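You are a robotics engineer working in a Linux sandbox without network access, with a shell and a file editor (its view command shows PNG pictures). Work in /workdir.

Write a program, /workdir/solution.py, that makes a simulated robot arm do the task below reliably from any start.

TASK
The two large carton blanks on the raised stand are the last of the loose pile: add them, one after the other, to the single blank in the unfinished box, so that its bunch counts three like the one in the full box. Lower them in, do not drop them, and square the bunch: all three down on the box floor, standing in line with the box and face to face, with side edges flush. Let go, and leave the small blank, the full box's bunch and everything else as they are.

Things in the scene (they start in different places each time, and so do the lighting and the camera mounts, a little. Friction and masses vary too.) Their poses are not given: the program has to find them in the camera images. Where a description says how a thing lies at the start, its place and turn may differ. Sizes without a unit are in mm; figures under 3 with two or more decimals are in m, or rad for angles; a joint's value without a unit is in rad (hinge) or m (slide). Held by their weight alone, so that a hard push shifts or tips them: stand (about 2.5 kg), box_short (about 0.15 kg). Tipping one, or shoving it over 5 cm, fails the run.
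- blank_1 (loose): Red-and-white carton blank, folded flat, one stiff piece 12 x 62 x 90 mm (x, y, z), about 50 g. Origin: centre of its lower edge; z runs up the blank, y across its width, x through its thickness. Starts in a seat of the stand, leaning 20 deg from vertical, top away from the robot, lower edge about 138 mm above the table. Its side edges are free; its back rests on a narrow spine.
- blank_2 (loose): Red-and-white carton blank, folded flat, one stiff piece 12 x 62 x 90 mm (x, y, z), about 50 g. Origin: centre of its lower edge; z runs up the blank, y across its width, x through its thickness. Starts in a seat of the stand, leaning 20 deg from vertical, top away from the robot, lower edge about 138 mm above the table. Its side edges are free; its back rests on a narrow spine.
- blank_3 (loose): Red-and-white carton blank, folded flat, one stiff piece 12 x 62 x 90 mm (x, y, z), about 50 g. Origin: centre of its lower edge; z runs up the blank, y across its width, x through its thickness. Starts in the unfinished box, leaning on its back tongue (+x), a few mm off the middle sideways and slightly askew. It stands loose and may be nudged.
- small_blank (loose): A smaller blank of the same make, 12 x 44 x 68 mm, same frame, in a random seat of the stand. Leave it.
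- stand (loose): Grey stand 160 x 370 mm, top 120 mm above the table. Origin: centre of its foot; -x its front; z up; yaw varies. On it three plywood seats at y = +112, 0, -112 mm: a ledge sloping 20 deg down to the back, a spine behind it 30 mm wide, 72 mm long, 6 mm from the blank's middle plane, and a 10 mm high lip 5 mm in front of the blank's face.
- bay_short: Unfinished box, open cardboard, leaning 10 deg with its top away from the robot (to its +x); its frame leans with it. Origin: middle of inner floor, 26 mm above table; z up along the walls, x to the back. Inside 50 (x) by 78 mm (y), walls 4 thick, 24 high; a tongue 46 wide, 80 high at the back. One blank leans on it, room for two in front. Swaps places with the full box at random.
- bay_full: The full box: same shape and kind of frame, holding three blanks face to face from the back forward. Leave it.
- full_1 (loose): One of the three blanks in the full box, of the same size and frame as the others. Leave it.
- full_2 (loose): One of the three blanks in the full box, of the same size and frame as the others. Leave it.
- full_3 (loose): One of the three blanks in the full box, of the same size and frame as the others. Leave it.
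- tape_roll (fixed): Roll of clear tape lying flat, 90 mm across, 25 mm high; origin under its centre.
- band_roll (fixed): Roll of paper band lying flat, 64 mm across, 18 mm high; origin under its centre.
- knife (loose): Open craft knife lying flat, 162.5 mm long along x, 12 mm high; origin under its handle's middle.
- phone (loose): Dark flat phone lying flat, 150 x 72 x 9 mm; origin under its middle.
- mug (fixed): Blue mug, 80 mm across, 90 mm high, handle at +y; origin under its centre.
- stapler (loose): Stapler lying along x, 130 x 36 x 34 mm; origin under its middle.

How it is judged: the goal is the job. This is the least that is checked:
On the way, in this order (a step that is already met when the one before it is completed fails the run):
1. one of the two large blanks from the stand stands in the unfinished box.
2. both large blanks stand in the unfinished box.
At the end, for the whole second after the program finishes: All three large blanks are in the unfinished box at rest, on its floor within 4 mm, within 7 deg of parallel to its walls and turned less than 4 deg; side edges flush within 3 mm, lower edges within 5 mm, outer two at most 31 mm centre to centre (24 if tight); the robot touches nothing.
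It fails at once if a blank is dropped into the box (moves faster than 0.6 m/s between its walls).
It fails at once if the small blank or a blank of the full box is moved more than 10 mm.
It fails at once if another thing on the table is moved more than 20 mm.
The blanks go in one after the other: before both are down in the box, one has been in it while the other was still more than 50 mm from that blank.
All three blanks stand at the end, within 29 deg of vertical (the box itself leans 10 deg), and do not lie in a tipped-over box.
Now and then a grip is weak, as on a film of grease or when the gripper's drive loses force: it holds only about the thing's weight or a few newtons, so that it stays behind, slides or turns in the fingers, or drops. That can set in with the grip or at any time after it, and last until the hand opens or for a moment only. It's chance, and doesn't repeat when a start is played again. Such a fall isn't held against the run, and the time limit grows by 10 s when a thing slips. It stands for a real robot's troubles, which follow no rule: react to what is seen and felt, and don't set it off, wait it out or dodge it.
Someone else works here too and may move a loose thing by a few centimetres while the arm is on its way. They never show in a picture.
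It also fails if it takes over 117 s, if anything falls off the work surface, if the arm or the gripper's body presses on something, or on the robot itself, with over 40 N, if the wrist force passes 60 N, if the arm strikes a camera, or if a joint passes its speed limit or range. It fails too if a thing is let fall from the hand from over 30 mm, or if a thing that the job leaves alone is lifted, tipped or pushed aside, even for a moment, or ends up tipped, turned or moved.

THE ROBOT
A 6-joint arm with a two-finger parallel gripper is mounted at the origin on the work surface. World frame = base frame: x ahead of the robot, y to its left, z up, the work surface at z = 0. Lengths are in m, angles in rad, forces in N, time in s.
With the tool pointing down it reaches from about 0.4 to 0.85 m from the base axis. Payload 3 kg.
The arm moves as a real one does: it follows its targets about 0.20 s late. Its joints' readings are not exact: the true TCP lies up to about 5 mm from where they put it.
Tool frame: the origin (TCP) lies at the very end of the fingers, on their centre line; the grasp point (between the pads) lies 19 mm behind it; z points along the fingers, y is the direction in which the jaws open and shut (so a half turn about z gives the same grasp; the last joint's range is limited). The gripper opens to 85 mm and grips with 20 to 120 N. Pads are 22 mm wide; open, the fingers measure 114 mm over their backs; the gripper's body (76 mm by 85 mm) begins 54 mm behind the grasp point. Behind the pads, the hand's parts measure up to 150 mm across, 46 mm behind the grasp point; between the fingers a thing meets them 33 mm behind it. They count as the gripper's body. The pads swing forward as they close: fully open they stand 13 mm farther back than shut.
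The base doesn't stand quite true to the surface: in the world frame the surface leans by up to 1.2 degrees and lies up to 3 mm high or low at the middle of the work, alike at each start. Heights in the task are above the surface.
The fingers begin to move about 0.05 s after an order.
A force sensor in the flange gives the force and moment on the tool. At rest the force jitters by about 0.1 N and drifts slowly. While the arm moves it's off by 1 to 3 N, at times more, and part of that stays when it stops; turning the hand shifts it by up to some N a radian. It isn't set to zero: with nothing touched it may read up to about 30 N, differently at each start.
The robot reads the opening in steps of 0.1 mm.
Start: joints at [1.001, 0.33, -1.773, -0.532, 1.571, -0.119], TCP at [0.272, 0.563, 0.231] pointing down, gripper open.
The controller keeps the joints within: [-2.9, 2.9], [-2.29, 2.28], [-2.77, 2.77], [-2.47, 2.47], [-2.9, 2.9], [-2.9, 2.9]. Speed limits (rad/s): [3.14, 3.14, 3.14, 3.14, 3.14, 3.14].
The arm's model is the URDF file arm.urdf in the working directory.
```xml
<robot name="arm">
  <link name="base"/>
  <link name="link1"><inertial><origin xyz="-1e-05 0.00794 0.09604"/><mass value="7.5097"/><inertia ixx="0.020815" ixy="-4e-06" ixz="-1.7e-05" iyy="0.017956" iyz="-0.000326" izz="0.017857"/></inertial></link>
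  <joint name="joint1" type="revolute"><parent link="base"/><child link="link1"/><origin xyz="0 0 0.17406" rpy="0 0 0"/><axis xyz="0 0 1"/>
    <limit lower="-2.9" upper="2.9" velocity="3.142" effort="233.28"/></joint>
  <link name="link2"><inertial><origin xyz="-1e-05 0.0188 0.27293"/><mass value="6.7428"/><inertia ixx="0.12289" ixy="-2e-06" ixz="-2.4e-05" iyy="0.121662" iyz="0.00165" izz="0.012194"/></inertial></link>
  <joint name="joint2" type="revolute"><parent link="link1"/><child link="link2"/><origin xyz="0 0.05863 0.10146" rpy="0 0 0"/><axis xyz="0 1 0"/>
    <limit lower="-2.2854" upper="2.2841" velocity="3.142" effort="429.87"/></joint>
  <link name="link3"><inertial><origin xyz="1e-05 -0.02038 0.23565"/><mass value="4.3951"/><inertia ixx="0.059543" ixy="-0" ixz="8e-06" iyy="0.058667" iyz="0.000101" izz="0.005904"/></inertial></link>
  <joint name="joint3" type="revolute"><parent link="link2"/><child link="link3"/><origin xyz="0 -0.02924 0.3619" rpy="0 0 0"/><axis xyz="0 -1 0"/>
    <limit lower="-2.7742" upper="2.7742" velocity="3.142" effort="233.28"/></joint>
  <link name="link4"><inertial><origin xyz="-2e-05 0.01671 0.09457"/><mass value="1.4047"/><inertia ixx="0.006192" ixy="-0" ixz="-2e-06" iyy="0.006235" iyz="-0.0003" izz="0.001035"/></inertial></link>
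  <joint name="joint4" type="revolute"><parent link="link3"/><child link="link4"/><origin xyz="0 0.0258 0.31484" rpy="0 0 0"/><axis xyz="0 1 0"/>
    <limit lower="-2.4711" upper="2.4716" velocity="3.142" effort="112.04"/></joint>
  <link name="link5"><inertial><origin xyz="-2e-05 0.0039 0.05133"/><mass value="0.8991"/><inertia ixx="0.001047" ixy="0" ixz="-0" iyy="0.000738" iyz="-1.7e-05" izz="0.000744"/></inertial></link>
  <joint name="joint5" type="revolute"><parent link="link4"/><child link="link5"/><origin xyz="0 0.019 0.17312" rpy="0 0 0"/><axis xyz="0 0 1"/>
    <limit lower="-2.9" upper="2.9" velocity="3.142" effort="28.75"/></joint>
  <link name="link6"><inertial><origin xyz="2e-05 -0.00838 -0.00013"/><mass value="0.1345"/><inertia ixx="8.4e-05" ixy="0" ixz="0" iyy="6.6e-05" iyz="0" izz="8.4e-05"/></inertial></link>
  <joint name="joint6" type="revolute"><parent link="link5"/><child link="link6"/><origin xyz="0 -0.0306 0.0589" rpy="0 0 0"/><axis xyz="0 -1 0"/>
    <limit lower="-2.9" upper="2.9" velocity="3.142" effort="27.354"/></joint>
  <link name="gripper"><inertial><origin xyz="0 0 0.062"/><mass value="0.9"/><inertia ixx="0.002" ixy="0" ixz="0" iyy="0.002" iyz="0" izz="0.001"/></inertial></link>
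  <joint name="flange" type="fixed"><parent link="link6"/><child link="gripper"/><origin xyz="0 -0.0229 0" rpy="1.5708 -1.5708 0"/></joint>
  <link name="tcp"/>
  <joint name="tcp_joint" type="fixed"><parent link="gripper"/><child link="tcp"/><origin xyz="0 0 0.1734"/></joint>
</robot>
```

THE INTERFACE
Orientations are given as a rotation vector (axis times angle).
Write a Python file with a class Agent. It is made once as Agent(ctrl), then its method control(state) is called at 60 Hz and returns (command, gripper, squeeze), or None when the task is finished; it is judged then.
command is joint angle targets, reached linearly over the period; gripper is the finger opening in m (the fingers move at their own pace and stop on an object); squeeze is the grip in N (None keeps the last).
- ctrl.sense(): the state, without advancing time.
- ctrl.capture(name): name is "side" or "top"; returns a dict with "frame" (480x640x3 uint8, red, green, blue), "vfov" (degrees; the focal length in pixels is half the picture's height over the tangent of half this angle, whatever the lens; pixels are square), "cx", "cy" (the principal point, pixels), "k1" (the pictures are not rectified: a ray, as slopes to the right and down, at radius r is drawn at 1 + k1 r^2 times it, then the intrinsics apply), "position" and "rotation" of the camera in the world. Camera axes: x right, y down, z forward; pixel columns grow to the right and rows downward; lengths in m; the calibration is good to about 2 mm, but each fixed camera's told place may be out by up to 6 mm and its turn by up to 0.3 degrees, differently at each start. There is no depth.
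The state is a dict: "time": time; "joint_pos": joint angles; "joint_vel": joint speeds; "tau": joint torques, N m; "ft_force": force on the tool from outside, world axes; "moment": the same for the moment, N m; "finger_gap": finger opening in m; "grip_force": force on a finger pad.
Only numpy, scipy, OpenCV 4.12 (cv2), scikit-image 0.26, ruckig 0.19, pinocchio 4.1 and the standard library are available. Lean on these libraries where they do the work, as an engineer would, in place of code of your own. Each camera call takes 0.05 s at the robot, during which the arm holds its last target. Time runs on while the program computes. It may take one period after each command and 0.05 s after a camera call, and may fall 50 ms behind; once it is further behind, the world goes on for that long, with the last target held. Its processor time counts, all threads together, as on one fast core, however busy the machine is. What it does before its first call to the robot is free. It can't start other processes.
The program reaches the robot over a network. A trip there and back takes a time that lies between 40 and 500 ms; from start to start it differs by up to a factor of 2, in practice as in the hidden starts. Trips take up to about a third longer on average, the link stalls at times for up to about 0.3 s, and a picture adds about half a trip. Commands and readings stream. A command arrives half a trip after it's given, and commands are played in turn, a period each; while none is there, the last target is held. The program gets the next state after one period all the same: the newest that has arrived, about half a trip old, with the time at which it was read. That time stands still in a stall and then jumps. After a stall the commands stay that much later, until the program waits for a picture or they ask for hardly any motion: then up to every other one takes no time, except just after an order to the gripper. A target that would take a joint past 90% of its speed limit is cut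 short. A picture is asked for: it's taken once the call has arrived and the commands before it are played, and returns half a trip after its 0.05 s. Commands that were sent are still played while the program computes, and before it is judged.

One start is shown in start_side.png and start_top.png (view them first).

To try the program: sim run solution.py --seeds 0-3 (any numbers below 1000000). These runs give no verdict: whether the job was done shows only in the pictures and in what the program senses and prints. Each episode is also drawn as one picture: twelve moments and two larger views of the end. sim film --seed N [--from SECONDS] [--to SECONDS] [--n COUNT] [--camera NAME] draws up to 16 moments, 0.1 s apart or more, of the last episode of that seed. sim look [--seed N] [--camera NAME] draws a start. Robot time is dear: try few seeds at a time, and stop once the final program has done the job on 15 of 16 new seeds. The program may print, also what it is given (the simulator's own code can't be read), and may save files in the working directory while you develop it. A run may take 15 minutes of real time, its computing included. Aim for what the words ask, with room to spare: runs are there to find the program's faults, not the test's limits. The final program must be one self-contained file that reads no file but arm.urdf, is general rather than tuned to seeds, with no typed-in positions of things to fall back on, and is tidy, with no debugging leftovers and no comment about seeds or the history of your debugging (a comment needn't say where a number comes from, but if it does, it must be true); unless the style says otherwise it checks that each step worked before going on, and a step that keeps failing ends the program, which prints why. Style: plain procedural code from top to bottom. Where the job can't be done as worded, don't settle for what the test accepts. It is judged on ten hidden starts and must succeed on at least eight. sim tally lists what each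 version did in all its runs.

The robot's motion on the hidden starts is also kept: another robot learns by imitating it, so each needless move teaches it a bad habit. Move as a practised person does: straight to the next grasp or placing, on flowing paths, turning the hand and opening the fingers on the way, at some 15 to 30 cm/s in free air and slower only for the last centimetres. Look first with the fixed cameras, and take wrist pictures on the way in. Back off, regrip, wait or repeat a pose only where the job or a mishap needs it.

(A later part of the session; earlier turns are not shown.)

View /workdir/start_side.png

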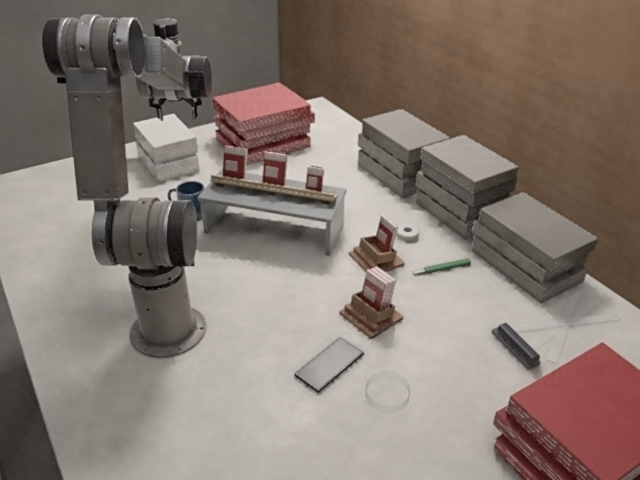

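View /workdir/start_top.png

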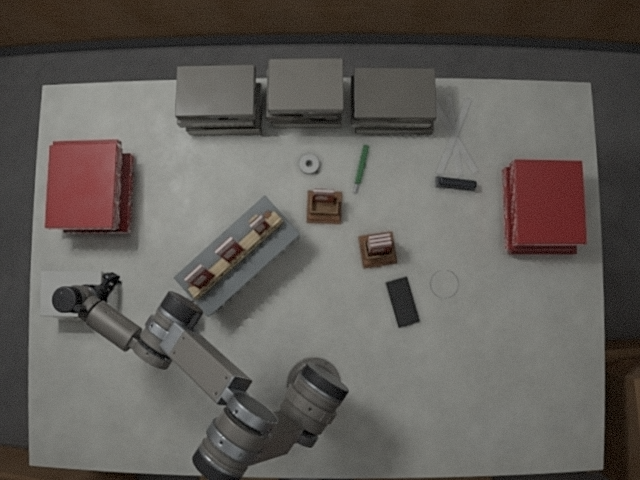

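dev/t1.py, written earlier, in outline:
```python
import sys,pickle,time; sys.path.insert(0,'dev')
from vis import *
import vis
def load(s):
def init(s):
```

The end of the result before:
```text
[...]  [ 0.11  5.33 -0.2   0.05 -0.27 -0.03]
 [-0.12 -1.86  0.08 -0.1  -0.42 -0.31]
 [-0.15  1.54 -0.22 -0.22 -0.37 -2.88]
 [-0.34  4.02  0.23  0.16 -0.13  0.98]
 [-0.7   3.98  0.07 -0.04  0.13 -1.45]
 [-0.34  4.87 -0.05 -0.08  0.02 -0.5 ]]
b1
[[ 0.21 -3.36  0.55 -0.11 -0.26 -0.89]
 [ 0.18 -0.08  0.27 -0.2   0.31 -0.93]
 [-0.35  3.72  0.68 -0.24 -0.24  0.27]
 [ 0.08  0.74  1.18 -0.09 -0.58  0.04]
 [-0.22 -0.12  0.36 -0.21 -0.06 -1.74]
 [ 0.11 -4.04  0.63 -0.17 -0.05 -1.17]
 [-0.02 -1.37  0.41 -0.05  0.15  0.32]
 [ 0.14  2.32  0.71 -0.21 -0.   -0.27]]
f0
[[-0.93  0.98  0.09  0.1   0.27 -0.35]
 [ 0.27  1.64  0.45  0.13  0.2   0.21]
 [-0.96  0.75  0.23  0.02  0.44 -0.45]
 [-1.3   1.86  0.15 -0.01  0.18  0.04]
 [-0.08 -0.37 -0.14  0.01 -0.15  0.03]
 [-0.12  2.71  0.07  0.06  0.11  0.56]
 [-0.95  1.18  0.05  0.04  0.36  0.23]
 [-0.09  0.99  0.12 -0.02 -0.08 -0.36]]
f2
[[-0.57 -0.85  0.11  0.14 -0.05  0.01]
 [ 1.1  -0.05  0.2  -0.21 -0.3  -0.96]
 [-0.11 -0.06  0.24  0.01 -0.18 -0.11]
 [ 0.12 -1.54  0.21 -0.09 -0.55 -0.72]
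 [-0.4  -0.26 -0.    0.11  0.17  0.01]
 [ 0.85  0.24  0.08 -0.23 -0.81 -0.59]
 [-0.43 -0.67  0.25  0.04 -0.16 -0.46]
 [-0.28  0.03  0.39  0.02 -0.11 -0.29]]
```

```bash
cd /workdir; cat > dev/part1.py <<'E'
"""Add the two large blanks on the stand to the unfinished box and square the bunch.

Seeing: every thing is a small solid model. The models are drawn as a camera would see them and
moved until drawing and picture agree. One Kalman filter holds the things' poses together with the
errors of the cameras, the joints and the surface, so hand and things are measured in one frame.

Handling: a blank is gripped by its side edges, with the pads clear of its back so that it can be
laid against the bunch. It is lowered to the box floor, slid back and let go. At the end the pads
close once over all three blanks, which makes their side edges flush.
"""
from collections import deque
from types import SimpleNamespace

import cv2
import numpy as np
import pinocchio as pin
from scipy.spatial.transform import Rotation, Slerp

cv2.setNumThreads(1)

MM = 0.001
DEG = np.pi / 180
RATE = 60
ARM = pin.buildModelFromUrdf("arm.urdf")
ARM_DATA = ARM.createData()


class GiveUp(Exception):
    """A step cannot be done; the message says why."""


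# ---------------------------------------------------------------- poses and kinematics

def pose(x=0.0, y=0.0, z=0.0, roll=0.0, pitch=0.0, yaw=0.0):
    T = np.eye(4)
    T[:3, :3] = pin.rpy.rpyToMatrix(roll, pitch, yaw)
    T[:3, 3] = x, y, z
    return T


def coordinates(T):
    """x, y, z, roll, pitch and yaw of a pose."""
    return np.r_[T[:3, 3], pin.rpy.matrixToRpy(T[:3, :3])]


def inv(T):
    return np.linalg.inv(T)


def apply(T, points):
    return np.asarray(points) @ T[:3, :3].T + T[:3, 3]


def link_pose(q, link="tcp"):
    pin.framesForwardKinematics(ARM, ARM_DATA, q)
    return ARM_DATA.oMf[ARM.getFrameId(link)].homogeneous.copy()


def solve_joints(T, q):
    """Joint angles near q that put the TCP at T, or None if there are none within the limits."""
    for _ in range(60):
        error = pin.log6(pin.SE3(inv(link_pose(q)) @ T)).vector
        if np.linalg.norm(error) < 1e-5:
            return q if np.all(np.abs(q) < ARM.upperPositionLimit - 0.05) else None
        J = pin.computeFrameJacobian(ARM, ARM_DATA, q, ARM.getFrameId("tcp"))
        step = np.linalg.solve(J.T @ J + 1e-5 * np.eye(6), J.T @ error)
        q = q + step * min(1.0, 0.2 / np.abs(step).max())
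    return None


# ---------------------------------------------------------------- solid models
# A mesh is a list of flat convex faces (material, corners, outward normal); sizes are given in mm.
# The material None hides what is behind it, and its pixels are left out of every comparison.

SEAT_PITCH = 112 * MM
SEAT = pose(z=138 * MM, pitch=20 * DEG)      # the middle seat, in the stand's frame
BAY = pose(z=26 * MM, pitch=10 * DEG)        # a box's leaning frame, seen from under its plinth
THICK, WIDE, TALL = 12 * MM, 62 * MM, 90 * MM
BAY_FRONT, BAY_BACK, BAY_SIDE = -25 * MM, 25 * MM, 39 * MM
PAINT = {"red": (100, 40, 37), "white": (170, 165, 160), "wood": (85, 60, 45), "card": (105, 80, 60),
         "ply": (130, 112, 82), "grey": (88, 89, 92), "table": (130, 130, 130)}


def prism(material, outline, low, high, axis, T=np.eye(4)):
    """A convex outline drawn out along an axis."""
    a, b = (apply(T, np.insert(np.asarray(outline, float), axis, h, axis=1) * MM) for h in (low, high))
    centre = (a + b).mean(axis=0) / 2
    mesh = []
    for corners in [a, b] + [np.array([a[i - 1], a[i], b[i], b[i - 1]]) for i in range(len(a))]:
        normal = pin.skew(corners[1] - corners[0]) @ (corners[2] - corners[1])
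        normal /= np.linalg.norm(normal)
        outward = normal @ (corners[0] - centre) > 0
        mesh.append((material, corners, normal) if outward else (material, corners[::-1], -normal))
    return mesh


def block(material, x, y, z, T=np.eye(4)):
    return prism(material, [(x[0], y[0]), (x[1], y[0]), (x[1], y[1]), (x[0], y[1])], *z, 2, T)


def drum(material, radius, low, high, axis, centre=(0, 0), T=np.eye(4)):
    angles = np.arange(14) * 2 * np.pi / 14
    return prism(material, centre + radius * np.c_[np.cos(angles), np.sin(angles)], low, high, axis, T)


def bar(a, b, thick, wide, over, T):
    """A link of the gripper, reaching a little over its joints a and b in the y-z plane."""
    along = (b - a) / np.linalg.norm(b - a)
    across = np.array([-along[1], along[0]]) * thick / 2
    a, b = a - over * along, b + over * along
    return prism("black", [a + across, b + across, b - across, a - across], -wide / 2, wide / 2, 0, T)


def blank_mesh(wide=62, tall=90, T=np.eye(4)):
    y, z = (-wide / 2, wide / 2), (0, tall)
    mesh = block("red", (-6, -4), y, z, T) + block("white", (-4, 4), y, z, T) + block("red", (4, 6), y, z, T)
    band = block("white", (-6.2, -6), y, (0.806 * tall, tall), T)
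    label = block("white", (-6.2, -6), (-0.183 * wide, 0.402 * wide), (0.307 * tall, 0.622 * tall), T)
    return mesh + [face for face in band + label if face[2] @ T[:3, 0] < -0.9]


def slot(place):
    """Pose, in the bay's frame, of a blank in a tight bunch; place 0 is at the back."""
    return pose(x=BAY_BACK - (place + 0.5) * THICK)


def box_mesh(blanks=0):
    mesh = block("wood", (-52.4, 52.4), (-55, 55), (0, 8.7)) + block("wood", (-41, -28), (-50, 50), (8.7, 22.2))
    mesh += block("wood", (-30, 26), (-50, 50), (8.7, 19))
    mesh += block("card", (-25, 25), (-39, 39), (-4, 0), BAY) + block("card", (25, 29), (-23, 23), (24, 80), BAY)
    for side in (-1, 1):
        mesh += block("card", (25 * side, 29 * side), (-43, 43), (-4, 24), BAY)
        mesh += block("card", (-25, 25), (39 * side, 43 * side), (-4, 24), BAY)
    for place in range(blanks):
        mesh += blank_mesh(T=BAY @ slot(place))
    return mesh


def stand_mesh():
    mesh = block("grey", (-80, 80), (-185, 185), (110, 120))
    mesh += block(None, (-62, 10), (-178, 178), (120, 120.3))     # where the ledge's shadow falls
    mesh += block("ply", (-19, 25), (-174, 174), (-7, 0.5), SEAT)
    mesh += block("ply", (-19, -11), (-174, 174), (0.5, 10.5), SEAT)
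    for side in (-1, 1):
        mesh += block("grey", (-74, 74), (168.6 * side, 180.8 * side), (0, 110))
    for i in (-1, 0, 1):
        mesh += block("wood", (-15, 35), (150 * i - 11, 150 * i + 11), (120, 132))
        mesh += block("ply", (6, 14), (112 * i - 15, 112 * i + 15), (0.5, 72.5), SEAT)
    return mesh


def hand_mesh(gap):
    """The gripper in the tool frame, its linkage set for the given opening."""
    flange = pose(z=-173.4 * MM)
    mesh = drum("black", 36.7, 0, 44.6, 2, T=flange)
    mesh += block("black", (-17.3, 17.3), (-34.8, 34.8), (44.6, 72.7), flange)
    mesh += block("black", (-16, 16), (-31.6, 31.6), (72.7, 95), flange)
    half = gap / MM / 2
    swing = np.arcsin((half - 5.7) / 57.5)
    driver, inner = np.array([30.6, 65.7]), np.array([13.2, 71.7])
    elbow = driver + 31.8 * np.array([np.cos(0.57 - swing), np.sin(0.57 - swing)])
    knuckle = inner + 57.5 * np.array([np.sin(swing), np.cos(swing)])
    heel = knuckle + (17.5, -6.5)
    for T in (flange, flange @ pose(yaw=np.pi)):
        mesh += bar(driver, elbow, 8.6, 9, 0, T) + bar(elbow, heel, 11, 24, 3.4, T)
        mesh += bar(inner, knuckle, 12, 22, 3, T) + bar(knuckle + (0, 2), heel, 12.5, 11.3, 0, T)
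        mesh += block("black", (-7.3, 7.3), (half + 5.8, half + 12.4), knuckle[1] + (0, 36.5), T)
        mesh += block("pad", (-11, 11), (half, half + 5.8), knuckle[1] + np.array([7, 44.5]), T)
    return mesh


LINK_MESHES = {
    "link2": block(None, (-80, 80), (-40, 110), (-80, 430)),
    "link3": block(None, (-65, 65), (-105, 30), (-65, 380)),
    "link4": drum("metal", 33.5, 59, 172, 2, (0, 19)) + block(None, (-62, 62), (-15, 55), (-62, 60)),
    "link5": (drum("cap", 30.4, 27.7, 63.3, 1, (0, 58.9)) + drum("metal", 33, -53.6, 27.7, 1, (0, 58.9))
              + drum("metal", 31, 0, 27.3, 2)),
}


# ---------------------------------------------------------------- the scene and its uncertainty
# Every body has a pose in its parent's frame and six slots in the covariance. The body "joints" is
# the exception: its six values are the offsets of the joint readings, and the links are its children.

def spread(x, y, z, roll, pitch, yaw):
    """Standard deviations of a pose, given in mm and degrees."""
    return np.array([x * MM, y * MM, z * MM, roll * DEG, pitch * DEG, yaw * DEG])


ON_TABLE = spread(30, 30, 0.3, 0.1, 0.1, 10)
IN_SEAT = spread(0.6, 10, 0.5, 0.3, 0.5, 1)
IN_BOX = spread(1.5, 4, 0.3, 0.2, 1, 2)
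IN_HAND = spread(6, 0.4, 15, 0.5, 12, 1)
LINK_PLAY = spread(0.5, 0.5, 0.5, 0.1, 0.1, 0.1)
NUDGED = spread(1.5, 1.5, 0, 0, 0, 1)


def put(scene, name, parent, T, sigma, mesh=None):
    """Add a body, or give a known one a new parent, pose and uncertainty."""
    if name not in scene.bodies:
        n = len(scene.cov)
        scene.bodies[name] = SimpleNamespace(slots=slice(n, n + 6), mesh=[])
        scene.cov = np.pad(scene.cov, (0, 6))
    body = scene.bodies[name]
    body.parent, body.pose, body.mesh = parent, T, mesh or body.mesh
    scene.cov[body.slots] = scene.cov[:, body.slots] = 0
    loosen(scene, name, sigma)


def loosen(scene, name, sigma):
    slots = scene.bodies[name].slots
    scene.cov[slots, slots] += np.diag(np.square(sigma))


def set_arm(scene, state):
    scene.q = state["joint_pos"]
    for link, mesh in {**LINK_MESHES, "tcp": hand_mesh(state["finger_gap"])}.items():
        put(scene, link, "joints", np.eye(4), LINK_PLAY, mesh)


def family(scene, name):
    """A body and the blanks that it holds."""
    return [name] + [child for child, body in scene.bodies.items() if body.parent == name]


def world(scene, name):
    body = scene.bodies[name]
    if body.parent is None:
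        return body.pose
    if body.parent == "joints":
        return link_pose(scene.q + scene.bodies["joints"].pose, name) @ body.pose
    return world(scene, body.parent) @ body.pose


def twist_map(scene, name):
    """The twist of a body, in the world frame, that a change of the filter's state gives."""
    body, joints = scene.bodies[name], scene.bodies["joints"]
    A = np.zeros((6, len(scene.cov)))
    if body.parent == "joints":
        A[:, joints.slots] = pin.computeFrameJacobian(ARM, ARM_DATA, scene.q + joints.pose,
                                                      ARM.getFrameId(name), pin.WORLD)
    elif body.parent:
        A = twist_map(scene, body.parent)
    A[:, body.slots] += pin.SE3(world(scene, name)).action
    return A


def correct(scene, change):
    for name, body in scene.bodies.items():
        step = change[body.slots]
        body.pose = body.pose + step if name == "joints" else body.pose @ pin.exp6(step).homogeneous


def constrain(scene, name, other, expected, sigma):
    """Tell the filter a body's pose in another's frame; an infinite sigma leaves an axis free."""
    T = world(scene, other) @ expected
    axes = np.isfinite(sigma)
    H = (pin.SE3(inv(T)).action @ (twist_map(scene, name) - twist_map(scene, other)))[axes]
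    gain = scene.cov @ H.T @ inv(H @ scene.cov @ H.T + np.diag(sigma[axes] ** 2))
    correct(scene, -gain @ coordinates(inv(T) @ world(scene, name))[axes])
    scene.cov = scene.cov - gain @ H @ scene.cov


# ---------------------------------------------------------------- drawing the scene

TO_OPPONENT = np.array([[0.3, 0.59, 0.11], [1, -1, 0], [0.5, 0.5, -1]], np.float32)
# Brightness is sharp but noisy, colour is blurred but clean: channels, blur in pixels, noise.
CHANNELS = ((slice(0, 1), 0.8, 12.0), (slice(1, 3), 1.9, 3.5))


def make_view(camera, shot):
    """A rectified picture as brightness, red against green, and yellow against blue."""
    height, width = shot["frame"].shape[:2]
    focal = height / 2 / np.tan(shot["vfov"] * DEG / 2)
    K = np.array([[focal, 0, shot["cx"]], [0, focal, shot["cy"]], [0, 0, 1]])
    maps = cv2.initUndistortRectifyMap(K, np.array([shot["k1"], 0, 0, 0]), None, K, (width, height), cv2.CV_32FC1)
    image = cv2.remap(shot["frame"].astype(np.float32), *maps, cv2.INTER_CUBIC)
    return SimpleNamespace(camera=camera, K=K, size=(width, height), image=cv2.transform(image, TO_OPPONENT))


def project(scene, view, points):
    p = apply(inv(world(scene, view.camera)), points) @ view.K.T
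    return p[..., :2] / p[..., 2:]


def back_project(scene, view, pixels, height):
    """Where pixels lie, in the surface's x and y, if they show things at the given height."""
    T = inv(world(scene, "surface")) @ world(scene, view.camera)
    rays = np.c_[pixels, np.ones(len(pixels))] @ inv(view.K).T @ T[:3, :3].T
    return T[:2, 3] + rays[:, :2] * (height - T[2, 3]) / rays[:, 2:]


def corners_of(scene, names):
    return np.vstack([apply(world(scene, name), np.vstack([face[1] for face in scene.bodies[name].mesh if face[0]]))
                      for name in names])


def window(scene, view, names, margin):
    """Left, top, right and bottom of the part of the picture that holds the bodies."""
    pixels = project(scene, view, corners_of(scene, names))
    low = np.clip(np.floor(pixels.min(axis=0)) - margin, 0, np.subtract(view.size, 8))
    high = np.clip(np.ceil(pixels.max(axis=0)) + margin, low + 8, view.size)
    return np.r_[low, high].astype(int)


def render(scene, view, names, roi, fine):
    """Draw bodies with fine x fine samples a pixel; face number 0 is the background."""
    width, height = (roi[2:] - roi[:2]) * fine
    K = np.array([[fine, 0, (0.5 - roi[0]) * fine - 0.5], [0, fine, (0.5 - roi[1]) * fine - 0.5], [0, 0, 1]]) @ view.K
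    to_ray, to_camera = inv(K), inv(world(scene, view.camera))
    number, nearness = np.zeros((height, width), int), np.zeros((height, width), np.float32)
    columns, rows = np.arange(width, dtype=np.float32), np.arange(height, dtype=np.float32)[:, None]
    faces = [(None, "table")]
    for name in names:
        mesh = scene.bodies[name].mesh
        if not mesh:
            continue
        T = to_camera @ world(scene, name)
        points = apply(T, np.vstack([face[1] for face in mesh]))
        pixels = (points / points[:, 2:] @ K.T)[:, :2]
        first = np.cumsum([0] + [len(face[1]) for face in mesh])
        low = np.maximum(np.ceil(np.minimum.reduceat(pixels, first[:-1])), 0).astype(int)
        high = np.minimum(np.floor(np.maximum.reduceat(pixels, first[:-1])) + 1, (width, height)).astype(int)
        normals = np.array([face[2] for face in mesh]) @ T[:3, :3].T
        offsets = np.sum(normals * points[first[:-1]], axis=1)
        for i in np.flatnonzero((offsets < -1e-4) & (high > low).all(axis=1)):
            area = np.s_[low[i, 1]:high[i, 1], low[i, 0]:high[i, 0]]
            u, v = columns[area[1]], rows[area[0]]
            outline = pixels[first[i]:first[i + 1]]
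            edges = np.concatenate([outline[1:], outline[:1]]) - outline
            crossing = outline[:, 0] + (v - outline[:, 1]) * (edges[:, 0] / (edges[:, 1] + 1e-9))
            left = np.where(edges[:, 1] >= 0, crossing, -1).max(axis=1, keepdims=True)
            right = np.where(edges[:, 1] < 0, crossing, width).min(axis=1, keepdims=True)
            plane = (normals[i] @ to_ray / offsets[i]).astype(np.float32)
            near = plane[0] * u + (plane[1] * v + plane[2])
            shown = (u >= left) & (u < right) & (near > nearness[area])
            if shown.any():
                np.copyto(nearness[area], near, where=shown)
                number[area][shown] = len(faces)
                faces.append((name, mesh[i][0]))
    h, w, n = height // fine, width // fine, len(faces)
    pixel = (np.arange(height) // fine * w)[:, None] + np.arange(width) // fine
    share = np.bincount((pixel * n + number).ravel(), minlength=h * w * n).astype(np.float32) / fine ** 2
    return SimpleNamespace(number=number, nearness=nearness, faces=faces, to_ray=to_ray, pixel=pixel,
                           fine=fine, share=share.reshape(h, w, n))


def blur(image, sigma):
    kernel = (2 * int(2.5 * sigma + 0.5) + 1,) * 2
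    return cv2.GaussianBlur(image, kernel, sigma, borderType=cv2.BORDER_REPLICATE).reshape(image.shape)


def grow(mask, radius):
    return cv2.dilate(mask.astype(np.uint8), cv2.getStructuringElement(cv2.MORPH_ELLIPSE, (2 * radius + 1,) * 2)) > 0


# ---------------------------------------------------------------- fine fit of drawing and picture

def edge_samples(drawing, focal):
    """For the edges of a drawing: pixel, the faces on either side, the nearer of the two, and how
    far the edge moves across the pixel with a twist of that face in the camera's frame."""
    number, nearness = drawing.number, drawing.nearness
    height, width = number.shape
    samples = []
    for axis, (dv, du) in enumerate(((0, 1), (1, 0))):
        v, u = np.nonzero(number[:height - dv, :width - du] != number[dv:, du:])
        a, b = (v, u), (v + dv, u + du)
        rays = np.c_[u + du / 2, v + dv / 2, np.ones(len(u))] @ drawing.to_ray.T
        slope = np.zeros_like(rays)
        slope[:, axis], slope[:, 2] = focal, -focal * rays[:, axis]
        flow = np.c_[slope * np.maximum(nearness[a], nearness[b])[:, None], np.cross(rays, slope)] / drawing.fine / 2
        nearer = np.where(nearness[a] > nearness[b], number[a], number[b])
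        samples += [(drawing.pixel[side], number[a], number[b], nearer, flow) for side in (a, b)]
    return map(np.concatenate, zip(*samples))


def background(image, empty, sigma):
    """The picture with all but its empty pixels filled in from around them."""
    both = np.dstack([image * empty[..., None], empty]).astype(np.float32)
    both = blur(both, sigma) + 1e-3 * blur(both, 6) + 1e-8 * both.mean(axis=(0, 1)) + 1e-12
    return both[..., :-1] / both[..., -1:]


def compare(scene, view, names, soft):
    """Information matrix and gradient that one picture gives on the filter's state, from the pixels
    on and around the named bodies. Each face's colour is fitted too. soft is added blur, in pixels."""
    roi = window(scene, view, names, 6 + 2 * soft)
    image = view.image[roi[1]:roi[3], roi[0]:roi[2]]
    drawing = render(scene, view, scene.bodies, roi, 2 if soft else 3)
    share, faces = drawing.share, drawing.faces
    used = grow(share[..., [name in names and bool(material) for name, material in faces]].any(axis=2), 2 + soft)
    used &= ~grow(share[..., [material is None for _, material in faces]].any(axis=2), 1)
    if used.sum() < 30:
        return 0, 0
    materials = np.array([str(material) for _, material in faces[1:]])
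    alike = materials[:, None] == materials
    ridge = 0.3 * (1.0003 * np.eye(len(alike)) - alike / alike.sum(axis=1))   # one material, similar colours
    owners = sorted({name for name, _ in faces[1:]})
    owner = np.array([0] + [owners.index(name) for name, _ in faces[1:]])
    pixel, face_a, face_b, nearer, flow = edge_samples(drawing, view.K[0, 0])
    n = 6 * len(owners)
    information, gradient = np.zeros((n, n)), np.zeros(n)
    for channels, lens_blur, noise in CHANNELS:
        seen, sigma = image[..., channels], float(np.hypot(lens_blur, soft))
        depth = seen.shape[2]
        behind = background(seen, ~grow(share[..., 0] < 1, int(1.4 + lens_blur + soft)), 1.5 + soft / 2)
        wanted = ((blur(seen, soft) if soft else seen) - blur(behind * share[..., :1], sigma))[used]
        A = blur(share, sigma)[used][:, 1:]
        residual = np.zeros_like(wanted)
        for _ in range(3):
            weight = 1 / (1 + np.sum(residual ** 2, axis=1, keepdims=True) / noise ** 2)
            solver = inv((A * weight).T @ A + ridge).astype(np.float32)
            colours = solver @ (A.T @ (wanted * weight))
            residual = wanted - A @ colours
        left, right = (np.where(face[:, None] > 0, colours[face - 1], behind.reshape(-1, depth)[pixel])
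                       for face in (face_a, face_b))
        index = (pixel * depth * n + owner[nearer] * 6)[:, None, None] + np.arange(depth)[:, None] * n + np.arange(6)
        J = np.bincount(index.ravel(), ((left - right)[:, :, None] * flow[:, None, :]).ravel(), seen.size * n)
        J = blur(J.reshape(*used.shape, depth * n).astype(np.float32), sigma)[used]
        weighted = (J * weight / (1.5 * noise * sigma) ** 2).reshape(-1, n).astype(float)
        information += weighted.T @ (J - A @ (solver @ (A.T @ (J * weight)))).reshape(-1, n)
        gradient += weighted.T @ residual.ravel()
    to_camera, camera = pin.SE3(inv(world(scene, view.camera))).action, twist_map(scene, view.camera)
    chain = np.vstack([to_camera @ (twist_map(scene, name) - camera) for name in owners])
    return chain.T @ (information + information.T) @ chain / 2, chain.T @ gradient


def refine(scene, jobs, softs=(2, 1, 1, 0, 0, 0)):
    """Iterated Kalman update, from blurred to sharp. A job is a view and the bodies to compare in it."""
    prior = inv(scene.cov)
    change = np.zeros(len(prior))
    for soft in softs:
        parts = [compare(scene, view, names, soft) for view, names in jobs]
        information = prior + sum(part[0] for part in parts)
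        step = np.linalg.solve(information, sum(part[1] for part in parts) - prior @ change)
        correct(scene, step)
        change += step
    scene.cov = inv(information)


# ---------------------------------------------------------------- coarse search

SEEN = 0.5      # the least correlation at which a thing counts as found


def tones(image):
    """Brightness and colour in a form that shade changes little."""
    level = np.maximum(image[..., :1], 0) + 20
    return np.dstack([0.2 * np.log(level), image[..., 1:] / level])


def match(scene, view, names, reach):
    """Best correlation of the bodies, in their usual colours, within reach pixels, and the shift to it."""
    roi = window(scene, view, names, 3)
    drawing = render(scene, view, names, roi, 2)
    painted = drawing.share @ (np.float32([PAINT[material or "grey"] for _, material in drawing.faces]) @ TO_OPPONENT.T)
    template = tones(np.dstack([blur(painted[..., channels], sigma) for channels, sigma, _ in CHANNELS]))
    mask = grow(drawing.share[..., 0] < 0.5, 1).astype(np.float32)
    low, high = np.maximum(roi[:2] - reach, 0), np.minimum(roi[2:] + reach, view.size)
    scores = cv2.matchTemplate(tones(view.image[low[1]:high[1], low[0]:high[0]]), template,
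                               cv2.TM_CCOEFF_NORMED, mask=mask)
    _, score, _, best = cv2.minMaxLoc(np.nan_to_num(scores, posinf=0))
    return score, low + best - roi[:2]


def search(scene, view, name, guesses, reach, sigma):
    """Move a body to the guess that matches best, shifted as the match says along the axes that
    sigma leaves free, and forget what was known of its pose. Returns the correlation."""
    body, trials = scene.bodies[name], []
    for guess in guesses:
        body.pose = guess
        trials.append((*match(scene, view, family(scene, name), reach), guess))
    score, shift, body.pose = max(trials, key=lambda trial: trial[0])
    centre = corners_of(scene, [name]).mean(axis=0)
    J = (project(scene, view, centre + MM * world(scene, name)[:3, :3].T) - project(scene, view, centre)).T / MM
    cov = np.diag(sigma[:3] ** 2)
    offset = cov @ J.T @ np.linalg.solve(J @ cov @ J.T + 0.3 * np.eye(2), shift)
    put(scene, name, body.parent, body.pose @ pose(*offset), sigma)
    return score


def turns(T, most, step):
    return [T @ pose(yaw=angle * DEG) for angle in np.arange(-most, most + 1, step)]


def follow(scene, view, name):
    """Find the stand or a box again if someone has moved it."""
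    score, shift = match(scene, view, family(scene, name), 30)
    if np.abs(shift).max() > 2 or score < SEEN:
        score = search(scene, view, name, turns(scene.bodies[name].pose, 20, 5), 30, ON_TABLE)
        print(f"The {name} has been moved.")
    loosen(scene, name, NUDGED)
    return score


def warm_patches(scene, top):
    """Outlines on the surface of the brown and red patches within the arm's reach, as rotated
    rectangles, with their pixels."""
    image = blur(top.image, 1)
    warmth = (image[..., 1] / 2 + image[..., 2]) / (image[..., 0] + 20)
    work = project(scene, top, apply(world(scene, "surface"), [(0.2, 0.3, 0), (-0.2, -0.3, 0)])).astype(int)
    (u0, v0), (u1, v1) = work.min(axis=0), work.max(axis=0)
    warm = warmth - np.median(warmth[v0:v1, u0:u1]) > 0.11
    count, number, stats, _ = cv2.connectedComponentsWithStats(warm.astype(np.uint8))
    patches = []
    for i in range(1, count):
        if stats[i, cv2.CC_STAT_AREA] > 400:
            pixels = np.argwhere(number == i)[:, ::-1]
            centre, size, _ = cv2.minAreaRect(np.float32(back_project(scene, top, pixels, 0.02)))
            x, y, _ = apply(world(scene, "surface"), [*centre, 0])
            if 0.3 < np.hypot(x, y) < 0.85 and abs(y) < 2 * x:
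                patches.append(SimpleNamespace(centre=centre, short=min(size), long=max(size), pixels=pixels))
    return patches


def find_boxes(scene, top, side, patches):
    """Add the two boxes; the full one is that which looks more like three blanks than like one."""
    patches = [patch for patch in patches if 0.08 < patch.short and patch.long < 0.2]
    if len(patches) != 2:
        raise GiveUp(f"I see {len(patches)} boxes, not two")
    meshes, found = {count: box_mesh(count) for count in (1, 3)}, []
    for patch in patches:
        poses, scores = {}, {}
        for count, mesh in meshes.items():
            put(scene, "box", "surface", np.eye(4), ON_TABLE, mesh)
            scores[count] = search(scene, top, "box", turns(pose(*patch.centre), 48, 8), 8, ON_TABLE)
            scores[count] += match(scene, side, ["box"], 10)[0]
            poses[count] = scene.bodies["box"].pose
        found.append((scores[3] - scores[1], poses))
    unfinished, full = sorted(found, key=lambda item: item[0])
    put(scene, "box", "surface", unfinished[1][1], ON_TABLE, box_mesh())
    put(scene, "full box", "surface", full[1][3], ON_TABLE, meshes[3])
    put(scene, "back blank", "box", BAY @ slot(0), IN_BOX, blank_mesh())


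def find_stand(scene, top, side, patches):
    """Add the stand, found by its plywood ledge, and its blanks; the small one looks least like a large one."""
    patches = [patch for patch in patches if patch.short < 0.16 and 0.3 < patch.long < 0.48]
    if len(patches) != 1:
        raise GiveUp("I cannot make out the stand")
    points = back_project(scene, top, patches[0].pixels, SEAT[2, 3])
    along = np.linalg.svd(points - points.mean(axis=0), full_matrices=False)[2][0]
    yaw = np.arctan(-along[0] / along[1])
    put(scene, "stand", "surface", np.eye(4), ON_TABLE, stand_mesh())
    search(scene, top, "stand", [pose(*points.mean(axis=0), yaw=yaw)], 12, ON_TABLE)
    seats, smallness = [pose(y=i * SEAT_PITCH) @ SEAT for i in (1, 0, -1)], []
    large, small = blank_mesh(), blank_mesh(44, 68)
    for seat in seats:
        scores = []
        for mesh in (small, large):
            put(scene, "small blank", "stand", seat, IN_SEAT, mesh)
            scores.append(match(scene, top, ["small blank"], 4)[0] + match(scene, side, ["small blank"], 10)[0])
        smallness.append(scores[0] - scores[1])
    put(scene, "small blank", "stand", seats.pop(int(np.argmax(smallness))), IN_SEAT, small)
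    for name, seat in zip(LOOSE_BLANKS, seats):
        put(scene, name, "stand", seat, IN_SEAT, large)


LOOSE_BLANKS = ("left blank", "right blank")
WRIST = ["link4", "link5", "tcp"]


def survey(shots, state):
    """Build the scene from a first picture of each camera."""
    scene = SimpleNamespace(bodies={}, cov=np.zeros((0, 0)))
    put(scene, "joints", None, np.zeros(6), np.full(6, 0.0025))
    put(scene, "surface", None, pose(x=0.55), spread(0.01, 0.01, 2, 0.7, 0.7, 0.001))
    for camera, shot in shots.items():
        put(scene, camera, None, pin.SE3(pin.exp3(shot["rotation"]), shot["position"]).homogeneous,
            spread(4, 4, 4, 0.18, 0.18, 0.18))
    set_arm(scene, state)
    top, side = (make_view(camera, shots[camera]) for camera in ("top", "side"))
    patches = warm_patches(scene, top)
    find_boxes(scene, top, side, patches)
    find_stand(scene, top, side, patches)
    jobs = [(view, family(scene, name)) for view in (top, side) for name in ("stand", "box", "full box")]
    refine(scene, jobs + [(top, WRIST)], (3, 3, 2, 2, 1, 1, 0, 0, 0))
    for name in ("stand", "box", "full box", *LOOSE_BLANKS):
        if max(match(scene, view, family(scene, name), 1)[0] for view in (top, side)) < SEEN:
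            raise GiveUp(f"the {name} does not look as it should")
    return scene
E
cat > dev/t2.py <<'E'
import sys,pickle,time; sys.path.insert(0,'dev')
import part1 as S
from part1 import *
from t1 import load
np.set_printoptions(precision=2,suppress=True,linewidth=170)
for s in range(8):
    shots,st=load(s); t=time.process_time(); sc=survey(shots,st); print(s,time.process_time()-t)
    V=[make_view(c,shots[c]) for c in ('top','side')]
    for n in ('stand','box','full box',*LOOSE_BLANKS,'small blank','back blank'):
        print('  ',n,coordinates(sc.bodies[n].pose)/spread(*[1]*6),[(round(m[0],2),*map(int,m[1])) for v in V for m in [match(sc,v,family(sc,n),10)]])
shots,_=load(0)
for s in range(100,130):
    d=dict(shots['top']); d['frame']=cv2.imread(f'data/looks/t{s}.png')[...,::-1].copy()
    print(s,[(round(p.short,3),round(p.long,3)) for p in warm_patches(sc,make_view('top',d))])
E
export OPENBLAS_NUM_THREADS=1; python3 dev/t2.py
```

```text
0 2.078116108
   stand [ 12.76 360.37   0.16   0.18  -0.06  40.48] [(0.97, 0, 0), (0.9, 0, 0)]
   box [-24.81 -19.82  -0.26  -0.19  -0.05 -16.62] [(0.92, 0, 0), (0.84, 0, 0)]
   full box [ -79.08 -202.2     0.07   -0.06   -0.06    5.79] [(0.88, 0, 0), (0.92, 0, 0)]
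   left blank [ -0.15 115.52 138.69  -0.33  19.81   0.17] [(0.96, 0, 0), (0.8, 0, 0)]
   right blank [ -0.15   3.58 138.94  -0.42  20.07   0.03] [(0.95, 0, 0), (0.8, 0, 0)]
   small blank [  -0.02 -115.49  136.85   -0.31   19.98   -0.61] [(0.85, 0, 0), (0.76, 0, -1)]
   back blank [18.76  5.26 22.48  0.04  9.8  -0.06] [(0.79, 0, 1), (0.85, 0, 0)]
1 2.1328796590000003
   stand [-73.94 193.87  -0.15   0.13   0.1   16.12] [(0.97, 0, 0), (0.94, 0, 0)]
   box [  -6.71 -117.41    0.06   -0.03   -0.01   -6.54] [(0.94, 0, 0), (0.95, 0, 0)]
   full box [ -46.32 -348.95    0.03    0.01   -0.11    8.77] [(0.93, 0, 0), (0.94, 0, 0)]
   left blank [  0.46 112.49 139.22  -0.2   19.44  -0.04] [(0.93, 0, 0), (0.86, 0, 0)]
   right blank [ -0.05   3.73 139.27  -0.44  19.82  -1.06] [(0.92, 0, 0), (0.91, 0, 0)]
   small blank [  -0.04 -114.2   137.04   -0.36   19.45   -0.92] [(0.84, 0, 0), (0.78, 0, -1)]
   back blank [18.53 -1.75 22.82 -0.14  9.7  -0.21] [(0.82, 1, 1), (0.92, 0, 0)]
2 2.0183246970000006
   stand [ 19.46 262.1    0.12   0.04  -0.06  17.73] [(0.93, 0, 0), (0.91, 0, 0)]
   box [-150.19 -303.49   -0.08   -0.2    -0.03   -7.44] [(0.9, 0, 0), (0.89, 0, 0)]
   full box [ 27.71 -70.29  -0.06   0.01   0.09 -26.81] [(0.87, 0, 0), (0.9, 0, 0)]
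   left blank [ -0.2   -0.37 138.35  -1.06  20.07  -1.98] [(0.89, 0, 0), (0.88, 0, -1)]
   right blank [  -0.02 -112.7   138.54   -0.63   19.85   -1.23] [(0.9, 0, 0), (0.88, 0, -1)]
   small blank [ -0.08 113.43 137.44  -0.14  19.62   0.08] [(0.83, 0, 0), (0.61, 0, -1)]
   back blank [18.48  1.58 22.55 -0.73  9.72 -2.94] [(0.77, 0, 0), (0.9, 0, 0)]
3 2.1231104850000007
   stand [ 15.15 130.02   0.18   0.02  -0.07   4.34] [(0.93, 0, 0), (0.88, 0, 0)]
   box [-122.47 -148.73    0.03   -0.13    0.02  -17.63] [(0.86, 0, 0), (0.68, 0, 0)]
   full box [  56.23 -350.66   -0.25   -0.11    0.01    7.09] [(0.89, 0, 0), (0.88, 0, 0)]
   left blank [  0.09  -4.42 138.67  -0.78  19.96  -1.34] [(0.88, 0, 0), (0.9, 0, -1)]
   right blank [   0.01 -112.97  139.22   -0.6    19.92   -0.8 ] [(0.9, 0, 0), (0.89, 0, 0)]
   small blank [  0.11 110.77 137.38  -0.96  19.66  -2.01] [(0.84, 0, 0), (0.79, 0, -1)]
   back blank [18.34  4.11 23.04  0.32 10.    0.97] [(0.77, 0, 0), (0.87, 0, 0)]
4 2.1277881290000007
   stand [-52.4  285.41  -0.29   0.07   0.06   4.3 ] [(0.96, 0, 0), (0.87, 0, 0)]
   box [-57.24   7.97   0.32   0.03  -0.02   3.05] [(0.91, 0, 0), (0.94, 0, 0)]
   full box [  54.04 -310.06   -0.09    0.     -0.07   10.88] [(0.9, 0, 0), (0.94, 0, 0)]
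   left blank [  0.22 110.37 138.48   0.04  20.11   0.43] [(0.92, 0, 0), (0.79, 0, -1)]
   right blank [  -0.29 -111.15  138.17   -0.26   20.38   -0.63] [(0.93, 0, 0), (0.92, 0, -1)]
   small blank [ -0.35   0.04 137.46   0.16  19.73  -0.09] [(0.85, 0, 0), (0.73, 0, 0)]
   back blank [17.92  4.1  22.95 -0.3  10.28 -1.47] [(0.84, 0, 0), (0.94, 0, 0)]
5 2.087596694
   stand [-23.38 280.41  -0.03   0.24   0.06  45.16] [(0.96, 0, 0), (0.89, 0, 0)]
   box [  64.46 -296.02   -0.23   -0.11   -0.13  -17.  ] [(0.93, 0, 0), (0.92, 0, 0)]
   full box [-31.05  -9.73   0.2   -0.1   -0.15   4.95] [(0.89, 0, 0), (0.93, 0, 0)]
   left blank [  0.37 114.21 138.4   -0.41  20.01  -0.09] [(0.92, 0, 0), (0.82, 0, 0)]
   right blank [ -0.02   2.05 138.5   -0.31  19.94   0.04] [(0.92, 0, 0), (0.85, 0, -1)]
   small blank [  -0.12 -109.54  136.47   -0.07   19.92   -0.12] [(0.85, 0, 0), (0.78, 0, -1)]
   back blank [18.32  4.97 22.67 -0.16 10.06 -0.47] [(0.88, -1, 0), (0.93, 0, 0)]
6 2.013468230000001
   stand [ 10.73 220.63  -0.16   0.1    0.07  16.72] [(0.97, 0, 0), (0.95, 0, 0)]
   box [  42.21 -353.89   -0.3    -0.07   -0.04    0.76] [(0.93, 0, 0), (0.92, 0, 0)]
   full box [  20.31 -172.65    0.46    0.01   -0.07    5.5 ] [(0.93, 0, 0), (0.92, 0, 0)]
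   left blank [  0.26  -3.32 138.63  -0.48  19.96  -0.97] [(0.94, 0, 0), (0.92, 0, -1)]
   right blank [   0.15 -108.78  138.72   -0.17   20.05   -0.41] [(0.93, 0, 0), (0.9, 0, -1)]
   small blank [ -0.35 113.73 137.29  -0.01  19.5   -0.39] [(0.85, 1, 0), (0.61, 1, 0)]
   back blank [18.26  3.99 22.54 -0.44 10.1  -1.54] [(0.87, 0, 0), (0.93, 0, 0)]
7 1.8176607829999973
   stand [ 71.34 317.39   0.17   0.06  -0.06  -1.47] [(0.93, 0, 0), (0.89, 0, 0)]
   box [-139.88  -90.55   -0.34   -0.09    0.18  -12.32] [(0.86, 0, 0), (0.82, 0, 0)]
   full box [  56.32 -180.31    0.23   -0.07    0.05   28.31] [(0.88, 0, 0), (0.82, 0, 0)]
   left blank [ -0.02  -0.51 138.4   -0.64  20.27  -1.19] [(0.9, 0, 0), (0.87, 0, -1)]
   right blank [   0.18 -112.46  138.52   -0.32   19.97   -0.68] [(0.89, 0, 0), (0.88, 0, -1)]
   small blank [  0.02 115.17 137.81  -0.18  19.97  -0.62] [(0.87, 0, 0), (0.67, 1, 0)]
   back blank [19.7   4.6  22.13 -0.36  9.41 -1.68] [(0.77, 0, 0), (0.8, 0, 0)]
100 [(0.103, 0.107), (0.063, 0.377), (0.101, 0.108)]
101 [(0.071, 0.377), (0.108, 0.113), (0.108, 0.113)]
102 [(0.086, 0.376), (0.106, 0.109), (0.103, 0.11)]
103 [(0.074, 0.38), (0.108, 0.111), (0.108, 0.112)]
104 [(0.084, 0.383), (0.105, 0.112), (0.107, 0.114)]
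105 [(0.108, 0.113), (0.072, 0.379), (0.107, 0.114)]
106 [(0.064, 0.37), (0.106, 0.112), (0.106, 0.111)]
107 [(0.108, 0.11), (0.071, 0.372), (0.106, 0.11)]
108 [(0.065, 0.378), (0.105, 0.11), (0.104, 0.109)]
109 [(0.068, 0.38), (0.104, 0.111), (0.104, 0.106)]
110 [(0.107, 0.112), (0.082, 0.383), (0.104, 0.11)]
111 [(0.071, 0.376), (0.106, 0.112), (0.107, 0.112)]
112 [(0.109, 0.111), (0.108, 0.113), (0.066, 0.378)]
113 [(0.067, 0.368), (0.105, 0.109), (0.105, 0.108)]
114 [(0.077, 0.381), (0.108, 0.113), (0.109, 0.113)]
115 [(0.109, 0.112), (0.072, 0.376), (0.108, 0.113)]
116 [(0.073, 0.384), (0.108, 0.111), (0.108, 0.11)]
117 [(0.088, 0.381), (0.105, 0.111), (0.106, 0.11)]
118 [(0.109, 0.115), (0.071, 0.375), (0.107, 0.116)]
119 [(0.108, 0.113), (0.068, 0.379), (0.107, 0.112)]
120 [(0.068, 0.374), (0.107, 0.109), (0.106, 0.109)]
121 [(0.076, 0.375), (0.102, 0.108), (0.103, 0.11)]
122 [(0.069, 0.367), (0.098, 0.103), (0.097, 0.103)]
123 [(0.073, 0.368), (0.106, 0.111), (0.105, 0.112)]
124 [(0.107, 0.113), (0.078, 0.377), (0.104, 0.112)]
125 [(0.074, 0.379), (0.105, 0.11), (0.103, 0.109)]
126 [(0.102, 0.107), (0.107, 0.11), (0.089, 0.376)]
127 [(0.101, 0.104), (0.079, 0.381), (0.103, 0.108)]
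128 [(0.109, 0.111), (0.065, 0.373), (0.108, 0.111)]
129 [(0.068, 0.374), (0.106, 0.113), (0.108, 0.112)]
```

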